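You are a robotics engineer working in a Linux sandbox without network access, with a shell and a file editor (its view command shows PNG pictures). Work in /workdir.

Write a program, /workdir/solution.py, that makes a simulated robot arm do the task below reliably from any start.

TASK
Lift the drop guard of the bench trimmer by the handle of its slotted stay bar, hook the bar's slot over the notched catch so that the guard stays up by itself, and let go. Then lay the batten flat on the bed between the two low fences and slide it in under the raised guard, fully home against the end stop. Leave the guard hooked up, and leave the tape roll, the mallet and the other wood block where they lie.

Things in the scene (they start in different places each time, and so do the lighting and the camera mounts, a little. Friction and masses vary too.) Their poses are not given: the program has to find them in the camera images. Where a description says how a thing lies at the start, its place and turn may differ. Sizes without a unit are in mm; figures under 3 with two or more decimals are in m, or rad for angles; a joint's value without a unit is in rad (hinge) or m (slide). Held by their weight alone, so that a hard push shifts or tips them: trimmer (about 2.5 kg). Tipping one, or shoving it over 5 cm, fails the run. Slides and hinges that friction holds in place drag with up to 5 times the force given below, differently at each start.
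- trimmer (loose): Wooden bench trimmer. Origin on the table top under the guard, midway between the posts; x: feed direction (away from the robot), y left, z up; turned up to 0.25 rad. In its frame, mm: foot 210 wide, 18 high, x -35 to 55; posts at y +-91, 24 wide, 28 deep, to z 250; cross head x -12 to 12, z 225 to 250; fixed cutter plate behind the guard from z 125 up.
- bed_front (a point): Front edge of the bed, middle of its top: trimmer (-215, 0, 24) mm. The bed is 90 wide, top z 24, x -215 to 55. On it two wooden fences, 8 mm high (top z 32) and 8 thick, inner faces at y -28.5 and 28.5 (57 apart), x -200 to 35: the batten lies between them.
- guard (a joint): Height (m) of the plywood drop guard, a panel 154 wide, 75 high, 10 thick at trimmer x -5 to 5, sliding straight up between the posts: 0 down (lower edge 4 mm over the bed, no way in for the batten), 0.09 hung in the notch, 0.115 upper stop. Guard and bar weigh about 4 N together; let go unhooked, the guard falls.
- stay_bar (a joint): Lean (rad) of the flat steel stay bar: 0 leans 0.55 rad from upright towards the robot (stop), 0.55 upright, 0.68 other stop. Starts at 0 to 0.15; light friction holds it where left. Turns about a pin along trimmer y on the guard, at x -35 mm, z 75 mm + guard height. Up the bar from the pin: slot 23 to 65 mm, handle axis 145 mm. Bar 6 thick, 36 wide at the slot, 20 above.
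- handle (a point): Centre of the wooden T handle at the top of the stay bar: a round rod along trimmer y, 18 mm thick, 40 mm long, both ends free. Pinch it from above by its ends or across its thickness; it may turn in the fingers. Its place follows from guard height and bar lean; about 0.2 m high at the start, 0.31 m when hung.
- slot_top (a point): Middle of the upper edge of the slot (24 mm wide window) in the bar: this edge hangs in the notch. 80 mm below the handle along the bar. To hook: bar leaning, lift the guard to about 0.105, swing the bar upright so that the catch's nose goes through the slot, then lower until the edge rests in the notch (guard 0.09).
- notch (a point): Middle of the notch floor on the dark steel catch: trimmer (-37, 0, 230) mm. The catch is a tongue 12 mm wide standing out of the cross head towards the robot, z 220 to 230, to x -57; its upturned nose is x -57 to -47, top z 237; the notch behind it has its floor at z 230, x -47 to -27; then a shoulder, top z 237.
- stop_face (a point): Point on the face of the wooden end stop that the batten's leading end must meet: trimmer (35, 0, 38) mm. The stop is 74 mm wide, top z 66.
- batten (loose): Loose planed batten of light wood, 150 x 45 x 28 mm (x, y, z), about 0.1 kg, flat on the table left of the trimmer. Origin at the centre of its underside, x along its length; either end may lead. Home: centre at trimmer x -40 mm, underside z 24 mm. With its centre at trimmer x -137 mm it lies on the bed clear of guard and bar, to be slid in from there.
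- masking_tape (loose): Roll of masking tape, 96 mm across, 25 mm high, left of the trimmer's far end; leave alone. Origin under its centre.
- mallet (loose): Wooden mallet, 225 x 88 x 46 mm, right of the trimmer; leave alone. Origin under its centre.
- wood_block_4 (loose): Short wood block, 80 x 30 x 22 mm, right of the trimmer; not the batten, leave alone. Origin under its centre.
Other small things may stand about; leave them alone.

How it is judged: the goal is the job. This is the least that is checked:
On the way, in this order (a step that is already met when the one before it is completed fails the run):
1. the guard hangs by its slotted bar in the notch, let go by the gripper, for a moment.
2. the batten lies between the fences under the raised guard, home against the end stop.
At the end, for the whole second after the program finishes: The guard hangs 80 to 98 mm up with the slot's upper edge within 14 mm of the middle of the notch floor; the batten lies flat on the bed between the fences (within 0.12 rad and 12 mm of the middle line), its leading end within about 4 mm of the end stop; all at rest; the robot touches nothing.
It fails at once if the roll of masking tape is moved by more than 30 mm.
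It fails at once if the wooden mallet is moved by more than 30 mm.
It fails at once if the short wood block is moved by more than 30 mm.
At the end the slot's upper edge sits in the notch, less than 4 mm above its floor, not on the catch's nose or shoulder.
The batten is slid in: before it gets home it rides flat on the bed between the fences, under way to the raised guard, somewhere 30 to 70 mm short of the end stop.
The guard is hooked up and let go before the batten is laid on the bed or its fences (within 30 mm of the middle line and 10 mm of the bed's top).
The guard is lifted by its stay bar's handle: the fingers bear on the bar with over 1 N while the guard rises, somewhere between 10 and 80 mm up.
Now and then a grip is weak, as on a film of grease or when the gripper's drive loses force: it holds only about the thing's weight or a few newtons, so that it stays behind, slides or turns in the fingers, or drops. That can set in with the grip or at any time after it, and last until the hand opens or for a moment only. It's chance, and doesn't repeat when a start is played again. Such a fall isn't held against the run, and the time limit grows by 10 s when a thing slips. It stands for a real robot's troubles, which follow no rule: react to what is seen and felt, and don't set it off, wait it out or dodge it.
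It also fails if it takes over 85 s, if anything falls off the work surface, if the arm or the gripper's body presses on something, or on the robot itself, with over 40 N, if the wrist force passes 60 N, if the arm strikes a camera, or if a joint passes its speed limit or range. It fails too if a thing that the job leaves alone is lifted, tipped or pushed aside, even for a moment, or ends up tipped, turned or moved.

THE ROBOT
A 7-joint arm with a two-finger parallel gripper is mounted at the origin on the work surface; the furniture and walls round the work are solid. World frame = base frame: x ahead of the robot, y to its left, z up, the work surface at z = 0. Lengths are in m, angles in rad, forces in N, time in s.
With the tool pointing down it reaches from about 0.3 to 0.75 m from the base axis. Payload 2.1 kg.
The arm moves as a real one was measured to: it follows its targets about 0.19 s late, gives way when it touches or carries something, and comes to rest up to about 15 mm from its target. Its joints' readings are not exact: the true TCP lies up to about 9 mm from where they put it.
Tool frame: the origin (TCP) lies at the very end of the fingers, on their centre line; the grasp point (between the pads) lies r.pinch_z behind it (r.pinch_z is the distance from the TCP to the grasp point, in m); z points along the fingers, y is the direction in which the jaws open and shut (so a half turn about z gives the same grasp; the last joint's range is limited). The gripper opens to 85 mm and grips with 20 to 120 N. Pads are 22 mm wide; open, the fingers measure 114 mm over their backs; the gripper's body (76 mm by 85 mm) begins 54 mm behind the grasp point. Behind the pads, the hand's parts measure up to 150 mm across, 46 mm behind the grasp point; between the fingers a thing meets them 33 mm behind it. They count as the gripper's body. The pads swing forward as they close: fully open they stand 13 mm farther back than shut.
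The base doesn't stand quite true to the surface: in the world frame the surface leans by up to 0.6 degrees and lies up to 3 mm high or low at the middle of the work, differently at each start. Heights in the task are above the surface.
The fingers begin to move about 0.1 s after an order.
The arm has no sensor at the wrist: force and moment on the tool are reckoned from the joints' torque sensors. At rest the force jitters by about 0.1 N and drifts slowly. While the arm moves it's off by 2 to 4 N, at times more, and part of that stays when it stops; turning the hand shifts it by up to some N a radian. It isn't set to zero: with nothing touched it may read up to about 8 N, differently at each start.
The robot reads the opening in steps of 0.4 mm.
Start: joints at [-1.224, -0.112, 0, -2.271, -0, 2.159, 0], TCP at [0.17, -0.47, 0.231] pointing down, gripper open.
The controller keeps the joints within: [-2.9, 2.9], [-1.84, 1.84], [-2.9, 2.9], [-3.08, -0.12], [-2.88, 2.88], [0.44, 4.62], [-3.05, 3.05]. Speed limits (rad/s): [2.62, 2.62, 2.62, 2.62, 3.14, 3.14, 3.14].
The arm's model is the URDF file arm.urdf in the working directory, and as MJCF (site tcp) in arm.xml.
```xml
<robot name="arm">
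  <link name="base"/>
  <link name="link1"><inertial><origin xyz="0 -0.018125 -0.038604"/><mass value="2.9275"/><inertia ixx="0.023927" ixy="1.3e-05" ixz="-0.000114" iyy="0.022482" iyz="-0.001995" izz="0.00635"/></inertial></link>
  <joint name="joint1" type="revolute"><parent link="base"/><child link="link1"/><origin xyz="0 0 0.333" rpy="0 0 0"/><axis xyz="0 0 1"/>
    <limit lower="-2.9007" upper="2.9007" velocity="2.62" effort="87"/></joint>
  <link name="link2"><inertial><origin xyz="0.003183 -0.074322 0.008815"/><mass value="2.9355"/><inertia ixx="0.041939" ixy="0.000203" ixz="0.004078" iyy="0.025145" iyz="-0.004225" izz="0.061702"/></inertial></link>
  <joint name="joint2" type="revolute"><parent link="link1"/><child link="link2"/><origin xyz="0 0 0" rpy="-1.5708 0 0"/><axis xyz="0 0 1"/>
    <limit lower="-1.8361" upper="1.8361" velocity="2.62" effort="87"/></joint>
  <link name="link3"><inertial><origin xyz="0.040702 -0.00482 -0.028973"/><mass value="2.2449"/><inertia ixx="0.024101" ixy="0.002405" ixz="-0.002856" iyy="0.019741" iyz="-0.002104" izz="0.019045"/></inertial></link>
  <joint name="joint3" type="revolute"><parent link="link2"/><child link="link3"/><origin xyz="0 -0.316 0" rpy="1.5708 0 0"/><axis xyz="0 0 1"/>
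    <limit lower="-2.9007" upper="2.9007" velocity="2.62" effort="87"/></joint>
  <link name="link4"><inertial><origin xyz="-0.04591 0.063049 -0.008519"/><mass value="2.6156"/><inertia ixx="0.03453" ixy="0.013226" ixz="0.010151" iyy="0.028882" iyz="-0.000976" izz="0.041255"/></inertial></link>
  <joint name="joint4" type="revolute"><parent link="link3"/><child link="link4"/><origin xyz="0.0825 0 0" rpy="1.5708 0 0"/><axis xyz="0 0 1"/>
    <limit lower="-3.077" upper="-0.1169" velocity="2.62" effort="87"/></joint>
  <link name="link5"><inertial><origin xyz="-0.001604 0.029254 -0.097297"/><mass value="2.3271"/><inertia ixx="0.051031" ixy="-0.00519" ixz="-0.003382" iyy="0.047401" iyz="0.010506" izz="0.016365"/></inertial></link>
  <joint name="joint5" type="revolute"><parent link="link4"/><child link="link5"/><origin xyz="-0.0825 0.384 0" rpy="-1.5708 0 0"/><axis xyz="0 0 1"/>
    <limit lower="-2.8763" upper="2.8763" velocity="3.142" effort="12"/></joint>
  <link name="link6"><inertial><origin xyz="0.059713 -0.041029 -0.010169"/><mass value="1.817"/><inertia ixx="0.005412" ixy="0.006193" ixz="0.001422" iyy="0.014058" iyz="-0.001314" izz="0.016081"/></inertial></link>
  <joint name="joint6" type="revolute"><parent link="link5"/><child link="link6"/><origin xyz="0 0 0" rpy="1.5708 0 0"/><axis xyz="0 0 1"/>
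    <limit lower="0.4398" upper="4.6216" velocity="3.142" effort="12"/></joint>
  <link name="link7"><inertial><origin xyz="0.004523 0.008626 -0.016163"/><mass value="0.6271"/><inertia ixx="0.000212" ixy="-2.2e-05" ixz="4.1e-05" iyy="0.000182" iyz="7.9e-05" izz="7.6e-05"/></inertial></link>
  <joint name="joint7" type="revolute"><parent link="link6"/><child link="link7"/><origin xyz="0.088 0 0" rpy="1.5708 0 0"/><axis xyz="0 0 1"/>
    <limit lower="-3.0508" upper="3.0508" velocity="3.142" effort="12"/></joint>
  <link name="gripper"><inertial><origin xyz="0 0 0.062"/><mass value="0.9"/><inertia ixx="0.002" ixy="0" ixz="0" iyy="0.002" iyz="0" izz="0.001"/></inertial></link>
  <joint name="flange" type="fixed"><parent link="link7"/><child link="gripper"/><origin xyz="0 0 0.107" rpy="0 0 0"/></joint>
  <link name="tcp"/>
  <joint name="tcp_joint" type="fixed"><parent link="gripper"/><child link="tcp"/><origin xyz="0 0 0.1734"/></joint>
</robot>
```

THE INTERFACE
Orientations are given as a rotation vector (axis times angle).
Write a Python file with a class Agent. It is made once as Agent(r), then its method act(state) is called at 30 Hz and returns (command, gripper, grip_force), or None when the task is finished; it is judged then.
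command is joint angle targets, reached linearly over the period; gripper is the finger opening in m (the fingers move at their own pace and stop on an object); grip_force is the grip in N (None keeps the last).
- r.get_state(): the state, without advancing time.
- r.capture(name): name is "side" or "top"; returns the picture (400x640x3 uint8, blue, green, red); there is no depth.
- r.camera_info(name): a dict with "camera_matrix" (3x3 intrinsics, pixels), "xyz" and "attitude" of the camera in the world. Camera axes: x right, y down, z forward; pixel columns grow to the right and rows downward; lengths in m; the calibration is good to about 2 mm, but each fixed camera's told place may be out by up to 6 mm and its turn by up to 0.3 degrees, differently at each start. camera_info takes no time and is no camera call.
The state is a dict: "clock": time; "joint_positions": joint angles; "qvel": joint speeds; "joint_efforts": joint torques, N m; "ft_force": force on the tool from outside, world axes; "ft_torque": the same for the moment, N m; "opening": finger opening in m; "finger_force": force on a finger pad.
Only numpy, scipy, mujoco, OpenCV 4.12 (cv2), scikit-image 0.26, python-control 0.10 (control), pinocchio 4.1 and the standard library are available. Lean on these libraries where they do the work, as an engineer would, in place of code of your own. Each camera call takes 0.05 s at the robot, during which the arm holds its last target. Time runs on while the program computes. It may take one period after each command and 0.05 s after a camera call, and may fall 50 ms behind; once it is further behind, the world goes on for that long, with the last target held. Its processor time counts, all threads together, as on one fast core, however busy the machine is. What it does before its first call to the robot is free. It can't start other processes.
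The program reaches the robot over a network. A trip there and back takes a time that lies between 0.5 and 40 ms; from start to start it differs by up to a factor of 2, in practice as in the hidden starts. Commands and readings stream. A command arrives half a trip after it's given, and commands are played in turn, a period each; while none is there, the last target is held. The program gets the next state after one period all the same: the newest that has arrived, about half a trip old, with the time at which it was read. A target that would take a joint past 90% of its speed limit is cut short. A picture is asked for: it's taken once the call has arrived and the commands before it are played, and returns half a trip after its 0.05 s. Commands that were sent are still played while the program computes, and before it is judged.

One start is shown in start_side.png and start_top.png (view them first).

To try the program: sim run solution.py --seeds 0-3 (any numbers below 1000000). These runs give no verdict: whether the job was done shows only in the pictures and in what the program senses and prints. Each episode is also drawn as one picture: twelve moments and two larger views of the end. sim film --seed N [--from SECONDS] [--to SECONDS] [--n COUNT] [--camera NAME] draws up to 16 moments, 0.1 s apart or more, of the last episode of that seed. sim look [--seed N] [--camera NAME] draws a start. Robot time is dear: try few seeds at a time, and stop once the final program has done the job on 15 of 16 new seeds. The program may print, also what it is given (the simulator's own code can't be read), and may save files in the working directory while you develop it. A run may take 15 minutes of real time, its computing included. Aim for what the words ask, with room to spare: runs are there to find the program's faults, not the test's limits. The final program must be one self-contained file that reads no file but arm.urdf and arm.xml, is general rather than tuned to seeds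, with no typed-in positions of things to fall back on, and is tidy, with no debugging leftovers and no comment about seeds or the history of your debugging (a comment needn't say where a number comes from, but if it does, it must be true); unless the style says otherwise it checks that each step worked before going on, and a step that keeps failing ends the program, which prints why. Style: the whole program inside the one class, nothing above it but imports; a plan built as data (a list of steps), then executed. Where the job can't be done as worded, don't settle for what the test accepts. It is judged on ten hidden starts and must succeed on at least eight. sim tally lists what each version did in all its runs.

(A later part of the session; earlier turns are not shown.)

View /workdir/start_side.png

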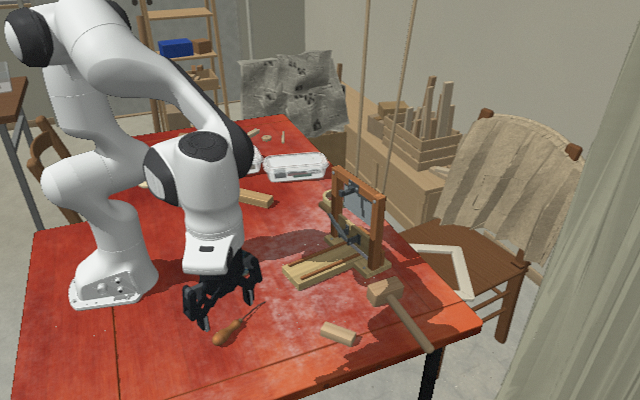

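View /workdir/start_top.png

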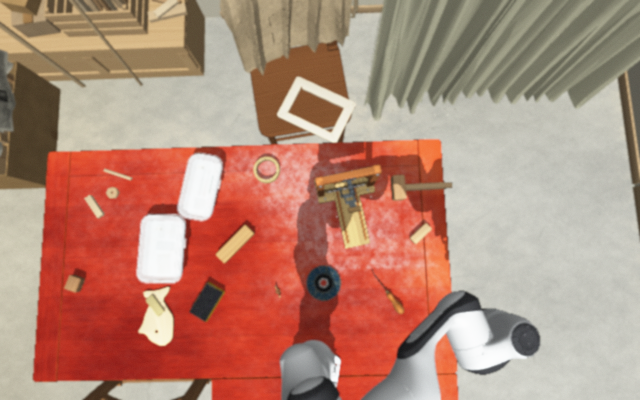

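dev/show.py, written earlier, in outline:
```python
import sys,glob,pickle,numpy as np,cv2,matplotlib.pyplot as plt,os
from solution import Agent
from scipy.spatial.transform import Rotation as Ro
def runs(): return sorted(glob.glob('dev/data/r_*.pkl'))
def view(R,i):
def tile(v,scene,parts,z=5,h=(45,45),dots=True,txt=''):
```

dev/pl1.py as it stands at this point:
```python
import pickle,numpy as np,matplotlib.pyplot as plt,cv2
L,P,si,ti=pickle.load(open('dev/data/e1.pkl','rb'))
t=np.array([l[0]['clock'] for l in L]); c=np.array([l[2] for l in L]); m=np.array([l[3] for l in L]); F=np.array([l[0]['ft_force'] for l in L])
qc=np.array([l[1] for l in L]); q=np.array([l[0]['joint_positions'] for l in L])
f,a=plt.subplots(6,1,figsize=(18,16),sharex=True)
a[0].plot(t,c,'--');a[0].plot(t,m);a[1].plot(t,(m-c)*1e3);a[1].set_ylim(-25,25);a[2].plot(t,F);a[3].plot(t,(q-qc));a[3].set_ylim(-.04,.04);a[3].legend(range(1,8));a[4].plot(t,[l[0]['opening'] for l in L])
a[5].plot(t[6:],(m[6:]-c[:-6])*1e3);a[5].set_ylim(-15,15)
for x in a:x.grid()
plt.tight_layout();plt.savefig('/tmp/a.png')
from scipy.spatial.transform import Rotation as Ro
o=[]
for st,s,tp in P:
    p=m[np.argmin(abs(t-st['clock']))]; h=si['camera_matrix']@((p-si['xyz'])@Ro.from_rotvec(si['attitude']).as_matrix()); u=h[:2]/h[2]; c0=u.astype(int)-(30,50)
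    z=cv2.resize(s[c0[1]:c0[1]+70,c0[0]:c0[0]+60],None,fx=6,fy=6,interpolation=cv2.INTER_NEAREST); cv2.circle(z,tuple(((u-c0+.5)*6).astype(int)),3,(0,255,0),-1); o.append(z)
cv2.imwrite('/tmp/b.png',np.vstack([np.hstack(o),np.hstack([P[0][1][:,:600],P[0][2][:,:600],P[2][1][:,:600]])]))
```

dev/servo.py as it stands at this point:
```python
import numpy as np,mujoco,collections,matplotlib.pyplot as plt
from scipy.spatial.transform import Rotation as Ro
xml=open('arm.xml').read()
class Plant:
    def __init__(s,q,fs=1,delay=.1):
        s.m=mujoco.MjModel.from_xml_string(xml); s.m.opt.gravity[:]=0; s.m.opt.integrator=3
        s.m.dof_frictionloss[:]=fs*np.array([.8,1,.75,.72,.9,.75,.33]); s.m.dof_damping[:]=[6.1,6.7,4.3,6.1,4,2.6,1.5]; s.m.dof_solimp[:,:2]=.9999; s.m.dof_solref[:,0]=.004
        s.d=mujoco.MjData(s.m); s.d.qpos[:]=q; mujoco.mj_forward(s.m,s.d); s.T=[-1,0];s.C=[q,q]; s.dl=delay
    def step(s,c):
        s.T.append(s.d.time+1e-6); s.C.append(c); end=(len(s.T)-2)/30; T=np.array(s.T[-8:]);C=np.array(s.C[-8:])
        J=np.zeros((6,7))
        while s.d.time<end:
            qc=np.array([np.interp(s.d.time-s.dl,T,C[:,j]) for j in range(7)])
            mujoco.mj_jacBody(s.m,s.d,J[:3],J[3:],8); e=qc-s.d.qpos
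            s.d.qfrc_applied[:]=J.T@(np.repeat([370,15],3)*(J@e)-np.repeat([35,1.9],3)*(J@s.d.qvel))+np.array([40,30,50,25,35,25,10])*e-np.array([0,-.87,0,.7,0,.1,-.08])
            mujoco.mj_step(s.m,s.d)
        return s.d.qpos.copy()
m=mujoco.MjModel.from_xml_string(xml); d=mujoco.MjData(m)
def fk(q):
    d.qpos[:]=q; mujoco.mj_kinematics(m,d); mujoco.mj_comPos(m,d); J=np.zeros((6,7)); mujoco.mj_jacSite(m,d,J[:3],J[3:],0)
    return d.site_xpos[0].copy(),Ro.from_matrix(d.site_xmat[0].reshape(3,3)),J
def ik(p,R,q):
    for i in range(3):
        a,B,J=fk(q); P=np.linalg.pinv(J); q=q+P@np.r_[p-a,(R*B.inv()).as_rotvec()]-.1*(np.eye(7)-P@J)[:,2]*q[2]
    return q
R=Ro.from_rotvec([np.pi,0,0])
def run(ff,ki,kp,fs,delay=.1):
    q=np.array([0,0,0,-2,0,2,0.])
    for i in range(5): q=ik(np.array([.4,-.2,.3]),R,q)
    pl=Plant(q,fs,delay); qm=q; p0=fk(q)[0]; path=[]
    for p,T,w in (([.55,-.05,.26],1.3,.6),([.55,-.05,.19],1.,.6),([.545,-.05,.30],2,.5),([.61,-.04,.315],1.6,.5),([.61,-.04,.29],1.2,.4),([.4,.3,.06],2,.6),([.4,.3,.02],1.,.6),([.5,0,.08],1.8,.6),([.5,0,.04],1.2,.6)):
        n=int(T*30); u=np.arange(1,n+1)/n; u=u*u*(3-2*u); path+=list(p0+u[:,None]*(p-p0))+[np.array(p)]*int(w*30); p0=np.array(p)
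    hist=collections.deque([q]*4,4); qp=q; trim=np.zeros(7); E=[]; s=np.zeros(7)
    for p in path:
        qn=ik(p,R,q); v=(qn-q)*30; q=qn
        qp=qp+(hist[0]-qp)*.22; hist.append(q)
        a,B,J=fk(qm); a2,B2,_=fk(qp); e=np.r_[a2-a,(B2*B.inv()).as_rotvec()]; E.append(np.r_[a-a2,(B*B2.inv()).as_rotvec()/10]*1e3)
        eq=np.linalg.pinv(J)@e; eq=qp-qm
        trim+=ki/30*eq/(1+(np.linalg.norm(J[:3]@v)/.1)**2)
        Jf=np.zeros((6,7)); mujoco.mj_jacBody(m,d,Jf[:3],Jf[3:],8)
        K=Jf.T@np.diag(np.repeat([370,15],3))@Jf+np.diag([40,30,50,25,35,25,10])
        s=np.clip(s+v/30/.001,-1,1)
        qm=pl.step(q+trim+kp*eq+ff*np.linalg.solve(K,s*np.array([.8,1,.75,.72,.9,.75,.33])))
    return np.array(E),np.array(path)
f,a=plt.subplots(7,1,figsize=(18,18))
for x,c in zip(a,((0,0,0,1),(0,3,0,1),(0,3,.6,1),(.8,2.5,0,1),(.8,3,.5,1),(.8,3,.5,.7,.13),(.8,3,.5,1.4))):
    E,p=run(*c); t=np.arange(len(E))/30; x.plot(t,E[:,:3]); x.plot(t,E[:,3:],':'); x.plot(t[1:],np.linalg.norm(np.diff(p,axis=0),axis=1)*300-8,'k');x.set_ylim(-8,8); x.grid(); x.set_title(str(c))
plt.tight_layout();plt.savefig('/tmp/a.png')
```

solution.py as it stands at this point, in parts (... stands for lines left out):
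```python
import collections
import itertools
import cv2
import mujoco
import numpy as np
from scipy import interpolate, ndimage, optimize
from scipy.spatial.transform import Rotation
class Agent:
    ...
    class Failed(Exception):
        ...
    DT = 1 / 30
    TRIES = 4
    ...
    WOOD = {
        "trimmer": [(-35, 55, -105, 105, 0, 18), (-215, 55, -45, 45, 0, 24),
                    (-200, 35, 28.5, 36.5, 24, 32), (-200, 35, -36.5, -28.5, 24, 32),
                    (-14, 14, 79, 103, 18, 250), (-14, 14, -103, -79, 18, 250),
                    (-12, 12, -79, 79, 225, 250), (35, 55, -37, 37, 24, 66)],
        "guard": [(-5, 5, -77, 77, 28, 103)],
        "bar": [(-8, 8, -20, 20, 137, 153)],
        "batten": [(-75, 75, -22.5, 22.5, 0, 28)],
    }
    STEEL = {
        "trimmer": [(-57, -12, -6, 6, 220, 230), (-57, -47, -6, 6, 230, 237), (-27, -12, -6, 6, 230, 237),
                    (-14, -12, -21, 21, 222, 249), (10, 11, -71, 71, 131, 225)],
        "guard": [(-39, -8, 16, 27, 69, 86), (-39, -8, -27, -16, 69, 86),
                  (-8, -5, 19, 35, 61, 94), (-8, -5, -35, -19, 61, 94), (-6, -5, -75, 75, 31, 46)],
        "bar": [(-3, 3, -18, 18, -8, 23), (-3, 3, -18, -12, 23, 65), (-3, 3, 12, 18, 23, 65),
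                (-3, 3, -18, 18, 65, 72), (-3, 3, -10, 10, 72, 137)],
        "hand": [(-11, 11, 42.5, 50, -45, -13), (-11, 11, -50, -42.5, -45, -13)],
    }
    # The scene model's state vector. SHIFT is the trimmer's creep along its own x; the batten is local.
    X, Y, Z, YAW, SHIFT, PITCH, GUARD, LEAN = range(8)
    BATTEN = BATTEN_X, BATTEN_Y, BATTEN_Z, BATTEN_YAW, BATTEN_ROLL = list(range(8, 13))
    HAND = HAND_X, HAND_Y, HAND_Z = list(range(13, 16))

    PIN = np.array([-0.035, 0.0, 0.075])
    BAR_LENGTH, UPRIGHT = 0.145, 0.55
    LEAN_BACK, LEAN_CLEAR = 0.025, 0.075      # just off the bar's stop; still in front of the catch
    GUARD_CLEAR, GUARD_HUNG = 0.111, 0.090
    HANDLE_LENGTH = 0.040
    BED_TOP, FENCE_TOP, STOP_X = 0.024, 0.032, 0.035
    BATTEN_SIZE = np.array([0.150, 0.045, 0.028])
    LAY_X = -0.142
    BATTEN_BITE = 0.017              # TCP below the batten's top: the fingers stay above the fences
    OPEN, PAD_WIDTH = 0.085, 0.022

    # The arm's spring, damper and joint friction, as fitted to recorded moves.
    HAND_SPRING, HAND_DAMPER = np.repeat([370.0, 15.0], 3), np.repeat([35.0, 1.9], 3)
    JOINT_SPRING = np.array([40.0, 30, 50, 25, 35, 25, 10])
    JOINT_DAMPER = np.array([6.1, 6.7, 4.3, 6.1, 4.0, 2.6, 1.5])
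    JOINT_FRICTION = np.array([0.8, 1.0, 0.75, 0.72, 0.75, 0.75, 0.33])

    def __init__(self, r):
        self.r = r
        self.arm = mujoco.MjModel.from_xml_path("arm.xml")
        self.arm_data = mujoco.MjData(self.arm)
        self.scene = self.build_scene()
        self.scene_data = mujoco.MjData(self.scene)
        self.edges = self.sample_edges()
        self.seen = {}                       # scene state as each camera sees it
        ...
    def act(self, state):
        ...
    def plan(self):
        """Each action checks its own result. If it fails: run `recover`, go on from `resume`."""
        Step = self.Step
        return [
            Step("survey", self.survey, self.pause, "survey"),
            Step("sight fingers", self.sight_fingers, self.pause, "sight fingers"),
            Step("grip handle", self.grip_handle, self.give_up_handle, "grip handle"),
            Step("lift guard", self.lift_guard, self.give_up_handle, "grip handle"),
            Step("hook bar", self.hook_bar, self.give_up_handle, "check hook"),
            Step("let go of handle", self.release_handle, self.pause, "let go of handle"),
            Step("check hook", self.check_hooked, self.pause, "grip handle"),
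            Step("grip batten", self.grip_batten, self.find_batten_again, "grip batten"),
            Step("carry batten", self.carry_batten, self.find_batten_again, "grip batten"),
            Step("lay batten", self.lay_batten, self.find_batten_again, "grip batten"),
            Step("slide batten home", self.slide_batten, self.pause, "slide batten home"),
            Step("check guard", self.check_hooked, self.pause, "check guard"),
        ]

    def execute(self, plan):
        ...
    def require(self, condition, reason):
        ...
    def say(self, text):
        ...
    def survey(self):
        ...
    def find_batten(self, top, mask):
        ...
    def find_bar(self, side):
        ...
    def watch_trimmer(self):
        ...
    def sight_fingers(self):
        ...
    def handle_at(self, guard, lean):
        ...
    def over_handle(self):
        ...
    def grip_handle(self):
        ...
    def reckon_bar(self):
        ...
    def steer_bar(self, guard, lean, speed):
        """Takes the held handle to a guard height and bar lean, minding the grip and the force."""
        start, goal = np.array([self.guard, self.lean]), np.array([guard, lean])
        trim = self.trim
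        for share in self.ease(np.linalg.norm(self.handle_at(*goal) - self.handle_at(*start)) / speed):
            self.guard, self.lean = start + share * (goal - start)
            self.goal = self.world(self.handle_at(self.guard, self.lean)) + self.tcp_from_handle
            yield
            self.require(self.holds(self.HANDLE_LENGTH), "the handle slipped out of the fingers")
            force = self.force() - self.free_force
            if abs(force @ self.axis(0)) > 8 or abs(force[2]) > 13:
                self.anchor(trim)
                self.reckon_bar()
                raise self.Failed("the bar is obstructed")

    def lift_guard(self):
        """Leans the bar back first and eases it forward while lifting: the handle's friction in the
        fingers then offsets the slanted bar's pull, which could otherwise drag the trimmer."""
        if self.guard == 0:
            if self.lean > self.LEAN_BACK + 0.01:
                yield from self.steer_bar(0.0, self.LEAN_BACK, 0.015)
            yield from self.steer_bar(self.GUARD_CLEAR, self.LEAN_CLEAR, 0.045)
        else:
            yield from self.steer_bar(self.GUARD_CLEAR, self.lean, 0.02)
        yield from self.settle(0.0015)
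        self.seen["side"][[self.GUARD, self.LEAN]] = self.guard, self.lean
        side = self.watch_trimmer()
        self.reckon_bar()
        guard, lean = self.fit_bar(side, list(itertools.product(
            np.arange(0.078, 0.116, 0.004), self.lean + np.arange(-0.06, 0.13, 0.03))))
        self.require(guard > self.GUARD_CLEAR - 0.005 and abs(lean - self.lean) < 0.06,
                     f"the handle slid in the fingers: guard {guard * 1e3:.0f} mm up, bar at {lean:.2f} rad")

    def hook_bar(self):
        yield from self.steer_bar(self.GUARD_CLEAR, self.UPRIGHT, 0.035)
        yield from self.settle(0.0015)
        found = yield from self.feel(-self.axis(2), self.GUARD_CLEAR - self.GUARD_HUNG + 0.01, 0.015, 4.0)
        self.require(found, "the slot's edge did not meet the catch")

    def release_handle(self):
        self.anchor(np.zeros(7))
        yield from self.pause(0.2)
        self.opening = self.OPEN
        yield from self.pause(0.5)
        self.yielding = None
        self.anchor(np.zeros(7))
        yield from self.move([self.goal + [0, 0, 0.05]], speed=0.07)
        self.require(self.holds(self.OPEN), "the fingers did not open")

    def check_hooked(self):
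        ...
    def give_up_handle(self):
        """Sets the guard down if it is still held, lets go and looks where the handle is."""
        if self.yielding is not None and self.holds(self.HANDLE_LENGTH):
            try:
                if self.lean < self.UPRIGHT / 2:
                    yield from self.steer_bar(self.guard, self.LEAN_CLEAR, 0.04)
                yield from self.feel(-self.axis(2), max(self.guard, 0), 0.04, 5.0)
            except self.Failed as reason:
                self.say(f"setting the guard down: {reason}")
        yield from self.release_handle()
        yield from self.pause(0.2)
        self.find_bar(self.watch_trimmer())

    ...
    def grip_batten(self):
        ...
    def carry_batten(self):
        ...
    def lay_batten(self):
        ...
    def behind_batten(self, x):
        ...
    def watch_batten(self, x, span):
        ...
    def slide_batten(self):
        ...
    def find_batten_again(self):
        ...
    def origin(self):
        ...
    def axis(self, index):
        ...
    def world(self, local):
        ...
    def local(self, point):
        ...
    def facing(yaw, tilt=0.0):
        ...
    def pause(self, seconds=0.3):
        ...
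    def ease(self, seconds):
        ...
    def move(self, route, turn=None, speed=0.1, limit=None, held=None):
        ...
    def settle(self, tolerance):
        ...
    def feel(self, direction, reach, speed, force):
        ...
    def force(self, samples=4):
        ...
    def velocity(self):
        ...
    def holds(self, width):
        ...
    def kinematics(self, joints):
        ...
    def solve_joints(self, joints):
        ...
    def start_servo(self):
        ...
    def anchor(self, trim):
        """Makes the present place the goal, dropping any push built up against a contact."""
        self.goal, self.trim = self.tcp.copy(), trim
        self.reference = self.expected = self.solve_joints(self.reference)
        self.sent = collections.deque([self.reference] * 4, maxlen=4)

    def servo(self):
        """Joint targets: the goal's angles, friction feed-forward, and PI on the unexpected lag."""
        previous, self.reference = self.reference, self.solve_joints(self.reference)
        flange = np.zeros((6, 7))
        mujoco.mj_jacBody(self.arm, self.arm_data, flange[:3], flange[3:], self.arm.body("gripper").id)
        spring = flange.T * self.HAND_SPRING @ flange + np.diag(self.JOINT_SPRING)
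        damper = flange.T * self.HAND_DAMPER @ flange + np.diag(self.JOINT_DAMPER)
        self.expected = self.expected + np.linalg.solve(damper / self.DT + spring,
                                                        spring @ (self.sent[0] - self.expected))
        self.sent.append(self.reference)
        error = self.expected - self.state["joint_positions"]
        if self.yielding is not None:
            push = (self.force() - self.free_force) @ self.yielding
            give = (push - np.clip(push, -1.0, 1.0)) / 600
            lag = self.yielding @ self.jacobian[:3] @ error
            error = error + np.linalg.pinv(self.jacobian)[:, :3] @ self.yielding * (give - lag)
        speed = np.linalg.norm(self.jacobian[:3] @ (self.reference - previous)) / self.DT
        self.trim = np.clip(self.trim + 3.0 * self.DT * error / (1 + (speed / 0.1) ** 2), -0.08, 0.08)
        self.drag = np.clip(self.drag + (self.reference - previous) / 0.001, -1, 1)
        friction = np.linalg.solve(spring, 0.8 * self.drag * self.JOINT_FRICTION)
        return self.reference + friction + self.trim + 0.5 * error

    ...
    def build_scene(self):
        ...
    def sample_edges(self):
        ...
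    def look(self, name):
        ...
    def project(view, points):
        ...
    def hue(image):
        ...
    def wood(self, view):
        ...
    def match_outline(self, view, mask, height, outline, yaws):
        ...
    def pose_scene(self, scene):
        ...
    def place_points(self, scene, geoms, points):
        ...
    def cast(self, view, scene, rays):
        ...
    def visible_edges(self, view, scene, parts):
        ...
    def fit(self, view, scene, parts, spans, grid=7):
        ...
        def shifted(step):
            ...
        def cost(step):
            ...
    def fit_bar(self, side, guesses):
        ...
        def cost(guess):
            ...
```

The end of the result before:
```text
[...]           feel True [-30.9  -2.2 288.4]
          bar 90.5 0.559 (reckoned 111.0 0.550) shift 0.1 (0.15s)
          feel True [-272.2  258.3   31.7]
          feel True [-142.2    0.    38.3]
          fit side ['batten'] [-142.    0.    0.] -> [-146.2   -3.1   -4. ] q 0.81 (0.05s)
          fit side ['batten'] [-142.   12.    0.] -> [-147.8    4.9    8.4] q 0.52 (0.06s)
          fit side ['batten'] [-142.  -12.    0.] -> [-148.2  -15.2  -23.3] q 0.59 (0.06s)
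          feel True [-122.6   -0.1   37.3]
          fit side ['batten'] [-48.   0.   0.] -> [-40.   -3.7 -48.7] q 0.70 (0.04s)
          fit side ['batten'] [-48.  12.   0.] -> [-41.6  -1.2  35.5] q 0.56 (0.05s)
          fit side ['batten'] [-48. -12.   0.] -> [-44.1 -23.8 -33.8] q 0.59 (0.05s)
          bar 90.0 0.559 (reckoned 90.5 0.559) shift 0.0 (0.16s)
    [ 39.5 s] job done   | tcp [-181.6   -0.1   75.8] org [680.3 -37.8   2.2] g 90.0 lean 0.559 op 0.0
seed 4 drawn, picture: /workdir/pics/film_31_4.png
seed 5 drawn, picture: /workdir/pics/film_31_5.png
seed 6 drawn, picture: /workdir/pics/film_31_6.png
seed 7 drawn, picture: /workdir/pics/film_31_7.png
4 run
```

```bash
cd /workdir; cat > dev/t6.py <<'E'
from show import *
n=int(sys.argv[1]); W=[tuple(map(float,w.split('-'))) for w in sys.argv[2:]]
f,a=plt.subplots(2*n,len(W),figsize=(20,4.2*n),squeeze=False)
for k,fn in enumerate(runs()[-n:]):
    R=pickle.load(open(fn,'rb')); L=R['log']; Z=Ro.from_euler('z',-R['yaw'])
    t=np.array([l[0]['clock'] for l in L]); g,m,e=[Z.apply(np.array([l[i] for l in L])-R['org'])*1e3 for i in (1,2,3)]; F=Z.apply([l[0]['ft_force'] for l in L])
    for j,w in enumerate(W):
        s=(t>w[0])&(t<w[1]); a[2*k,j].plot(t[s],F[s]-F[s][:20].mean(0)); a[2*k,j].set_ylim(-9,9); a[2*k,j].set_title(str(R['org'].round(3)))
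        a[2*k+1,j].plot(t[s],np.gradient(m,t,axis=0)[s]); a[2*k+1,j].plot(t[s],[l[0]['opening']*400 for l,o in zip(L,s) if o],'k'); a[2*k+1,j].set_ylim(-40,40)
        for x in a[2*k:2*k+2,j]:
            x.grid(); x.set_xlim(w)
            for kk,_ in R['msgs']: x.axvline(kk,c='k',lw=.6)
plt.tight_layout();plt.savefig('/tmp/a.png')
E
python dev/t6.py 4 5.5-17 28-42
```

View /tmp/a.png

View /workdir/pics/film_31_4.png

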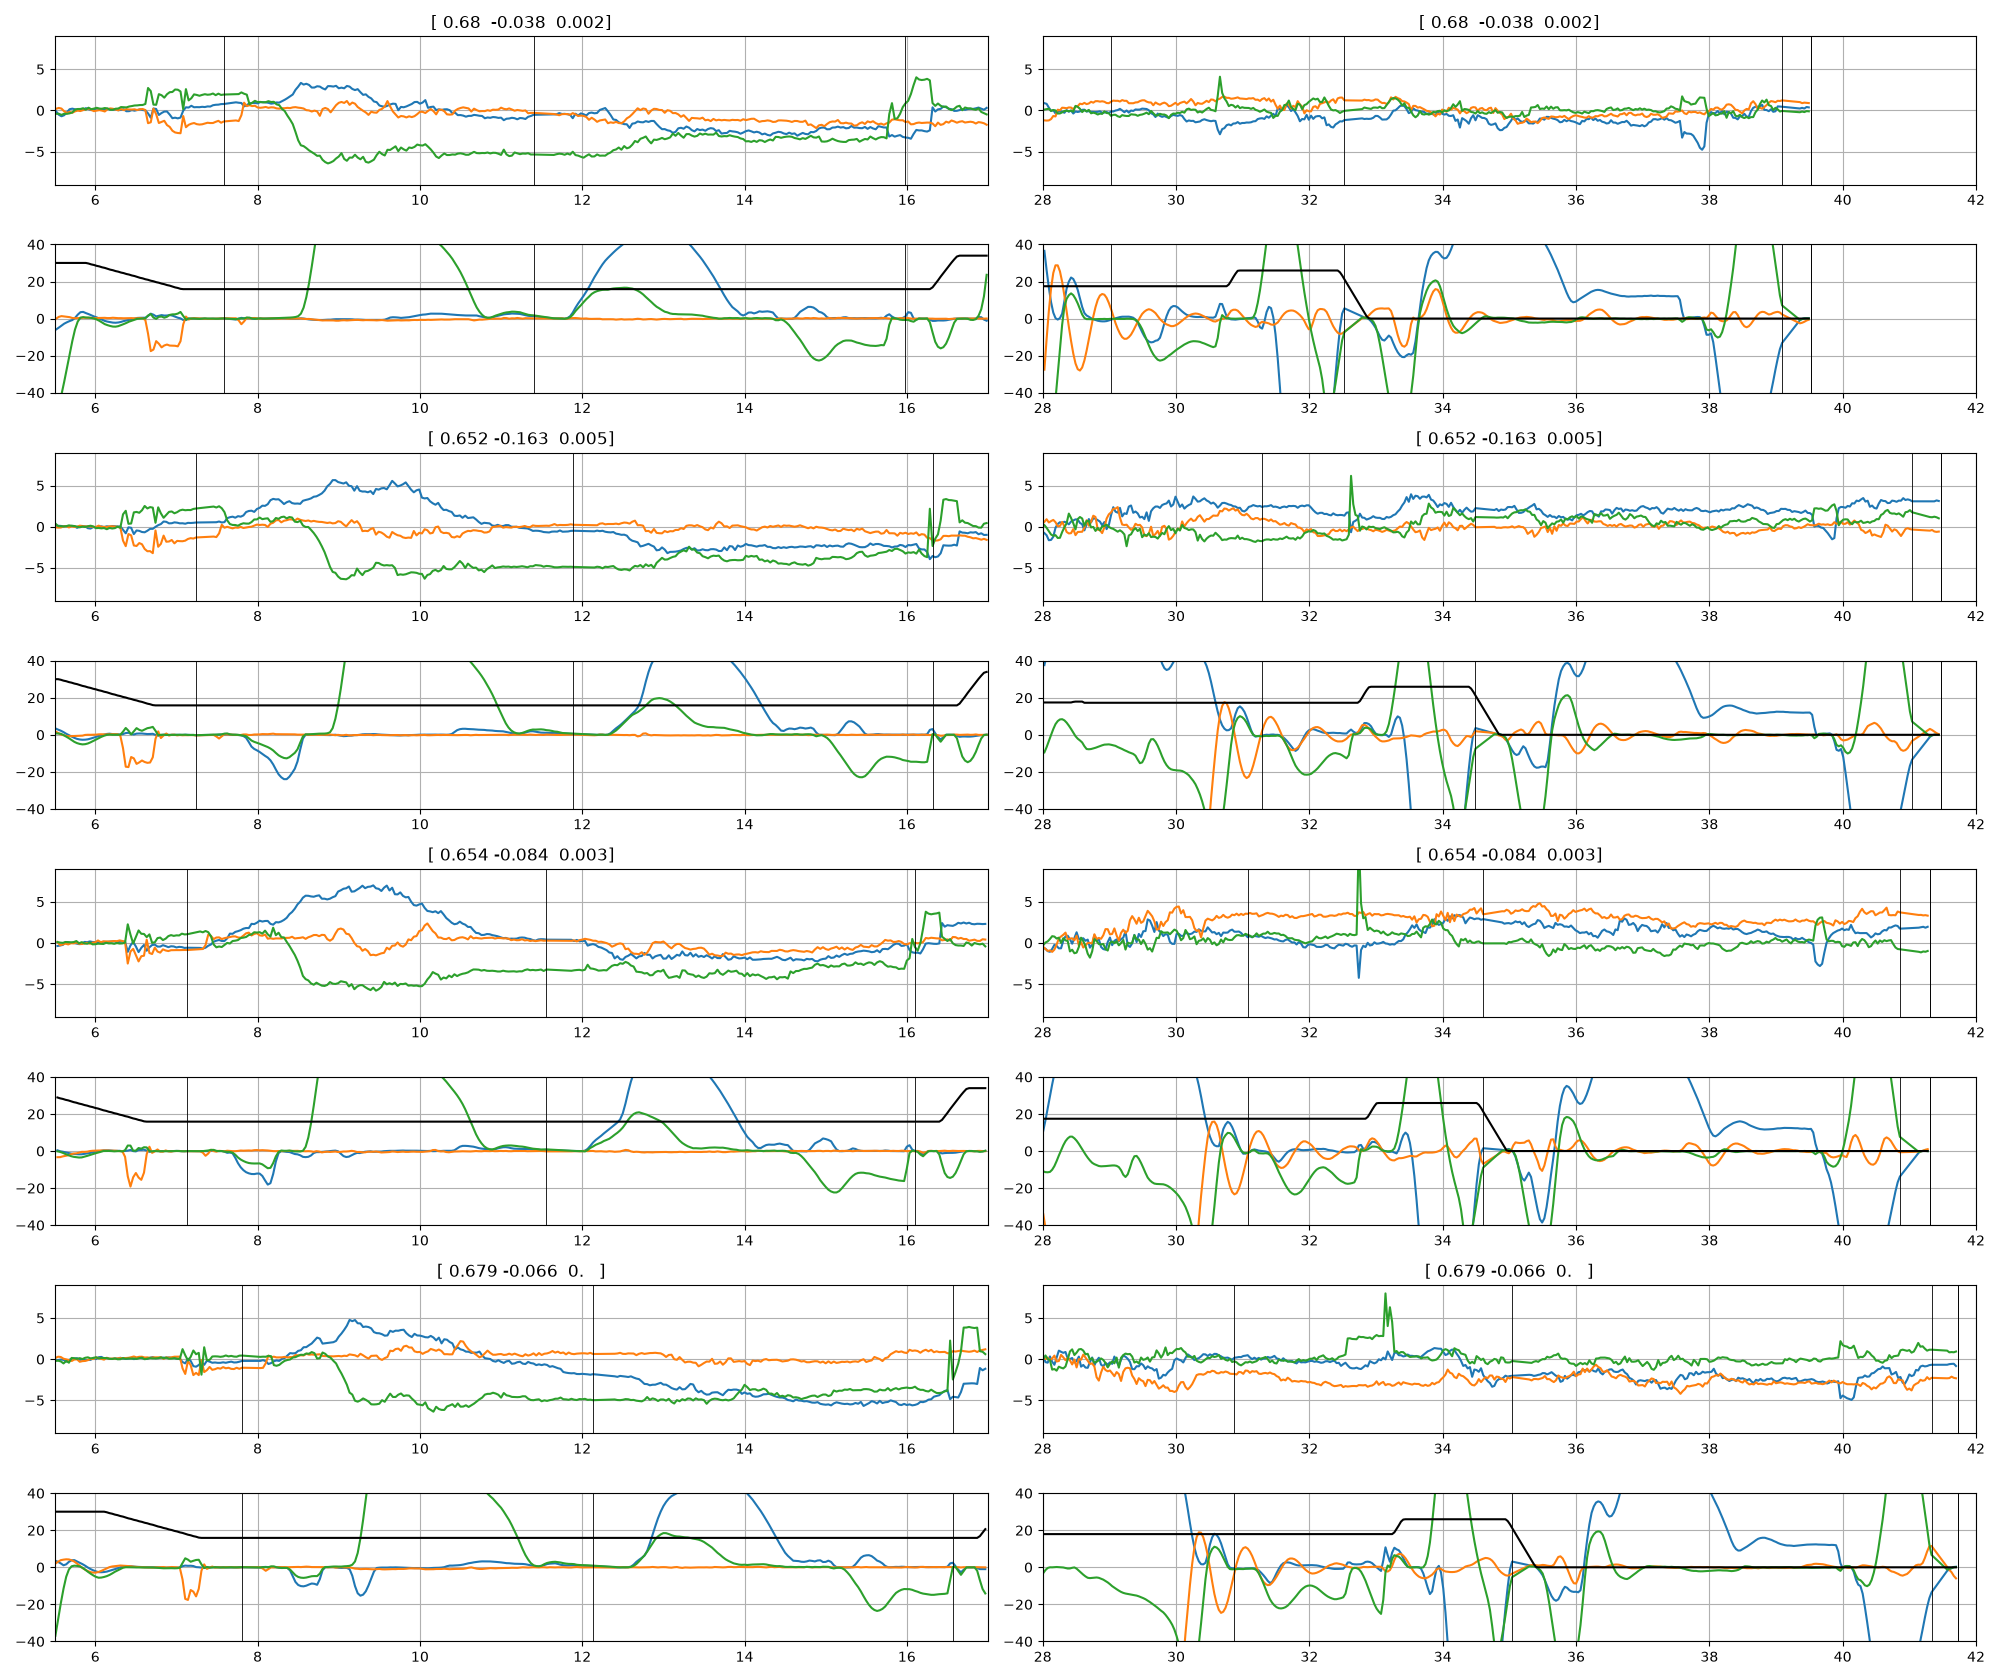

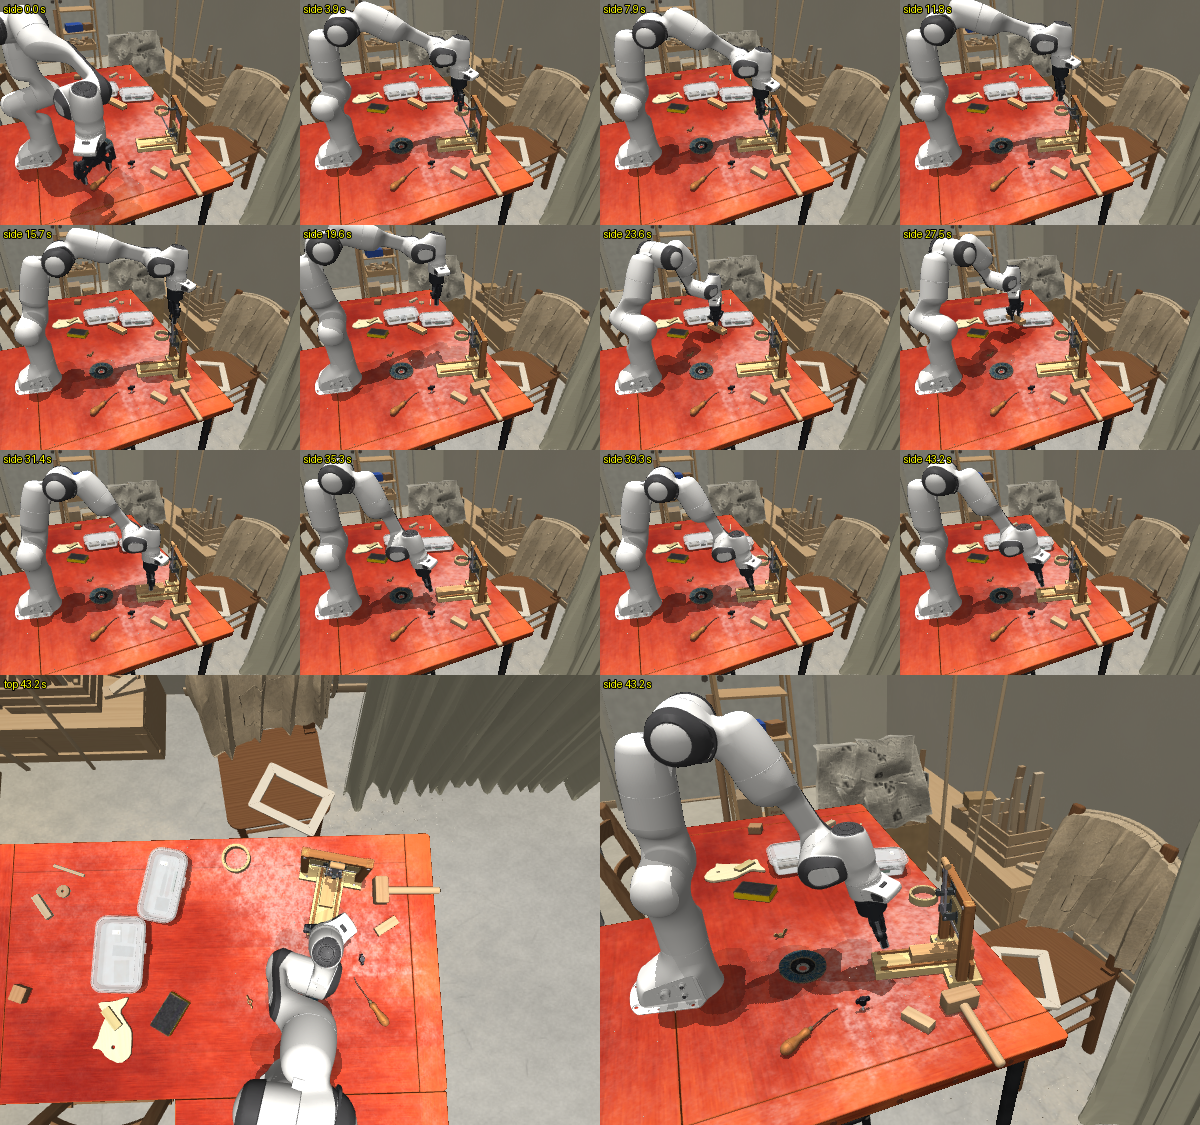

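```bash
cd /workdir; python - <<'E'
s=open('solution.py').read()
def rep(a,b,n=1):
    global s
    assert s.count(a)>=1,a
    s=s.replace(a,b)
def between(a,b,new):
    global s
    i=s.index(a); j=s.index(b,i); s=s[:i]+new+s[j:]
between("    def lift_guard(self):","    def release_handle",'''    def confirm_bar(self):
        """Requires the guard and the bar to be seen where the hand should have taken them."""
        yield from self.settle(0.0015)
        self.seen["side"][[self.GUARD, self.LEAN]] = self.guard, self.lean
        side = self.watch_trimmer()
        self.reckon_bar()
        guard, lean = self.fit_bar(side, list(itertools.product(
            np.arange(0.078, 0.116, 0.004), self.lean + np.arange(-0.12, 0.13, 0.03))))
        self.require(guard > self.GUARD_CLEAR - 0.005 and abs(lean - self.lean) < 0.06,
                     f"the handle slid in the fingers: guard {guard * 1e3:.0f} mm up, bar at {lean:.2f} rad")

    def lift_guard(self):
        """Leans the bar back first and eases it forward while lifting: the handle's friction in the
        fingers then offsets the slanted bar's pull, which could otherwise drag the trimmer."""
        hanging = self.guard > 0
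        if not hanging and self.lean > self.LEAN_BACK + 0.015:
            trim = self.trim
            yield from self.steer_bar(0.0, self.LEAN_BACK, 0.015)
            yield from self.pause(0.4)
            self.anchor(trim)
            self.reckon_bar()
            yield from self.pause(0.2)
        yield from self.steer_bar(self.GUARD_CLEAR, self.lean if hanging else self.LEAN_CLEAR, 0.045)
        yield from self.confirm_bar()

    def pass_nose(self):
        """Swings only as far as brings the slot's edge over the nose, so that a miss stays harmless."""
        if self.lean < self.LEAN_OVER_NOSE:
            yield from self.steer_bar(self.GUARD_CLEAR, self.LEAN_OVER_NOSE, 0.025)
            yield from self.confirm_bar()

    def hook_bar(self):
        yield from self.steer_bar(self.GUARD_CLEAR, self.UPRIGHT, 0.035)
        yield from self.settle(0.0015)
        found = yield from self.feel(-self.axis(2), self.GUARD_CLEAR - self.GUARD_HUNG + 0.01, 0.015, 4.0)
        self.require(found, "the slot's edge did not meet the catch")

''')
rep('''    LEAN_BACK, LEAN_CLEAR = 0.025, 0.075      # just off the bar's stop; still in front of the catch
''','''    LEAN_BACK, LEAN_CLEAR = 0.025, 0.075      # just off the bar's stop; still in front of the catch
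    LEAN_OVER_NOSE = 0.25
''')
rep('''            Step("hook bar"''','''            Step("pass the nose", self.pass_nose, self.give_up_handle, "grip handle"),
            Step("hook bar"''')
rep("if self.lean < self.UPRIGHT / 2:","if self.LEAN_CLEAR < self.lean < self.LEAN_OVER_NOSE + 0.05:")
rep("self.axis(0)) > 8 or","self.axis(0)) > 10 or")
between("        self.expected = self.expected + np","        self.sent.append",'''        mujoco.mj_makeM(self.arm, self.arm_data)
        inertia = np.zeros((7, 7))
        mujoco.mj_fullM(self.arm, self.arm_data, inertia)
        self.expected_speed = np.linalg.solve(
            inertia / self.DT + damper + spring * self.DT / 2,
            inertia @ self.expected_speed / self.DT + spring @ (self.sent[0] - self.expected))
        self.expected = self.expected + self.expected_speed * self.DT
''')
rep('''        self.sent = collections.deque([self.reference] * 4, maxlen=4)''','''        self.expected_speed = np.zeros(7)
        self.sent = collections.deque([self.reference] * self.DELAY, maxlen=self.DELAY)''')
rep("self.trim + 3.0 * self.DT","self.trim + self.INTEGRAL_GAIN * self.DT")
rep("self.trim + 0.5 * error","self.trim + self.GAIN * error")
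rep('''0.75, 0.75, 0.33])
''','''0.75, 0.75, 0.33])
    DELAY = 4                        # periods from a command to its first effect on the readings
    GAIN, INTEGRAL_GAIN = 0.3, 2.5
''')
open('solution.py','w').write(s)
E
python -c "import mujoco; print(mujoco.mj_fullM.__doc__)"
cat > dev/t7.py <<'E'
from show import *
import mujoco,collections
# replay logged references through the predictor to choose its delay (compares with measured joints, closed loop)
src=open('dev/servo.py').read().split("m=mujoco.MjModel.from_xml_string(xml); d=")[0]; exec(src)
def run(kp,ki,dl,delay,fs=1):
    a=Agent(None); a.GAIN,a.INTEGRAL_GAIN,a.DELAY=kp,ki,dl
    q=np.array([-1.224,-.112,0,-2.271,0,2.159,0]); pl=Plant(q,fs,delay); E=[]
    def script():
        for p,sp in (([.56,-.05,.24],.25),([.56,-.05,.19],.05),([.565,-.05,.3],.045),([.4,.3,.06],.22),([.4,.3,.02],.03),([.4,.3,.1],.09),([.52,-.05,.06],.16),([.52,-.05,.035],.014)):
            yield from a.move([p],a.facing(0),sp); yield from a.pause(1)
    a.script=script()
    while 1:
        c=a.act(dict(joint_positions=q,qvel=pl.d.qvel.copy(),ft_force=np.zeros(3)))
        if c is None: return np.array(E)
        E.append(np.r_[(a.tcp-a.kinematics(a.expected)[0])*1e3,np.linalg.norm(a.goal-a.tcp)*1e3]); q=pl.step(c[0])
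f,ax=plt.subplots(7,1,figsize=(18,16))
for x,c in zip(ax,((.5,3,4,.1),(.3,2.5,4,.1),(.3,2.5,3,.1),(.3,2.5,5,.1),(.2,2,4,.1),(.3,2.5,4,.14),(.3,2.5,4,.1,1.4))):
    E=run(*c); t=np.arange(len(E))/30; x.plot(t,E[:,:3]); x.plot(t,E[:,3],'k:'); x.set_ylim(-8,8); x.grid(); x.set_title(str(c))
plt.tight_layout();plt.savefig('/tmp/a.png')
E
python dev/t7.py
```

View /tmp/a.png

```text
mj_fullM(m: mujoco._structs.MjModel, d: mujoco._structs.MjData, dst: typing.Annotated[numpy.typing.NDArray[numpy.float64], "[m, n]", "flags.writeable", "flags.c_contiguous"]) -> None

Convert sparse inertia matrix into full (i.e. dense) matrix.
```

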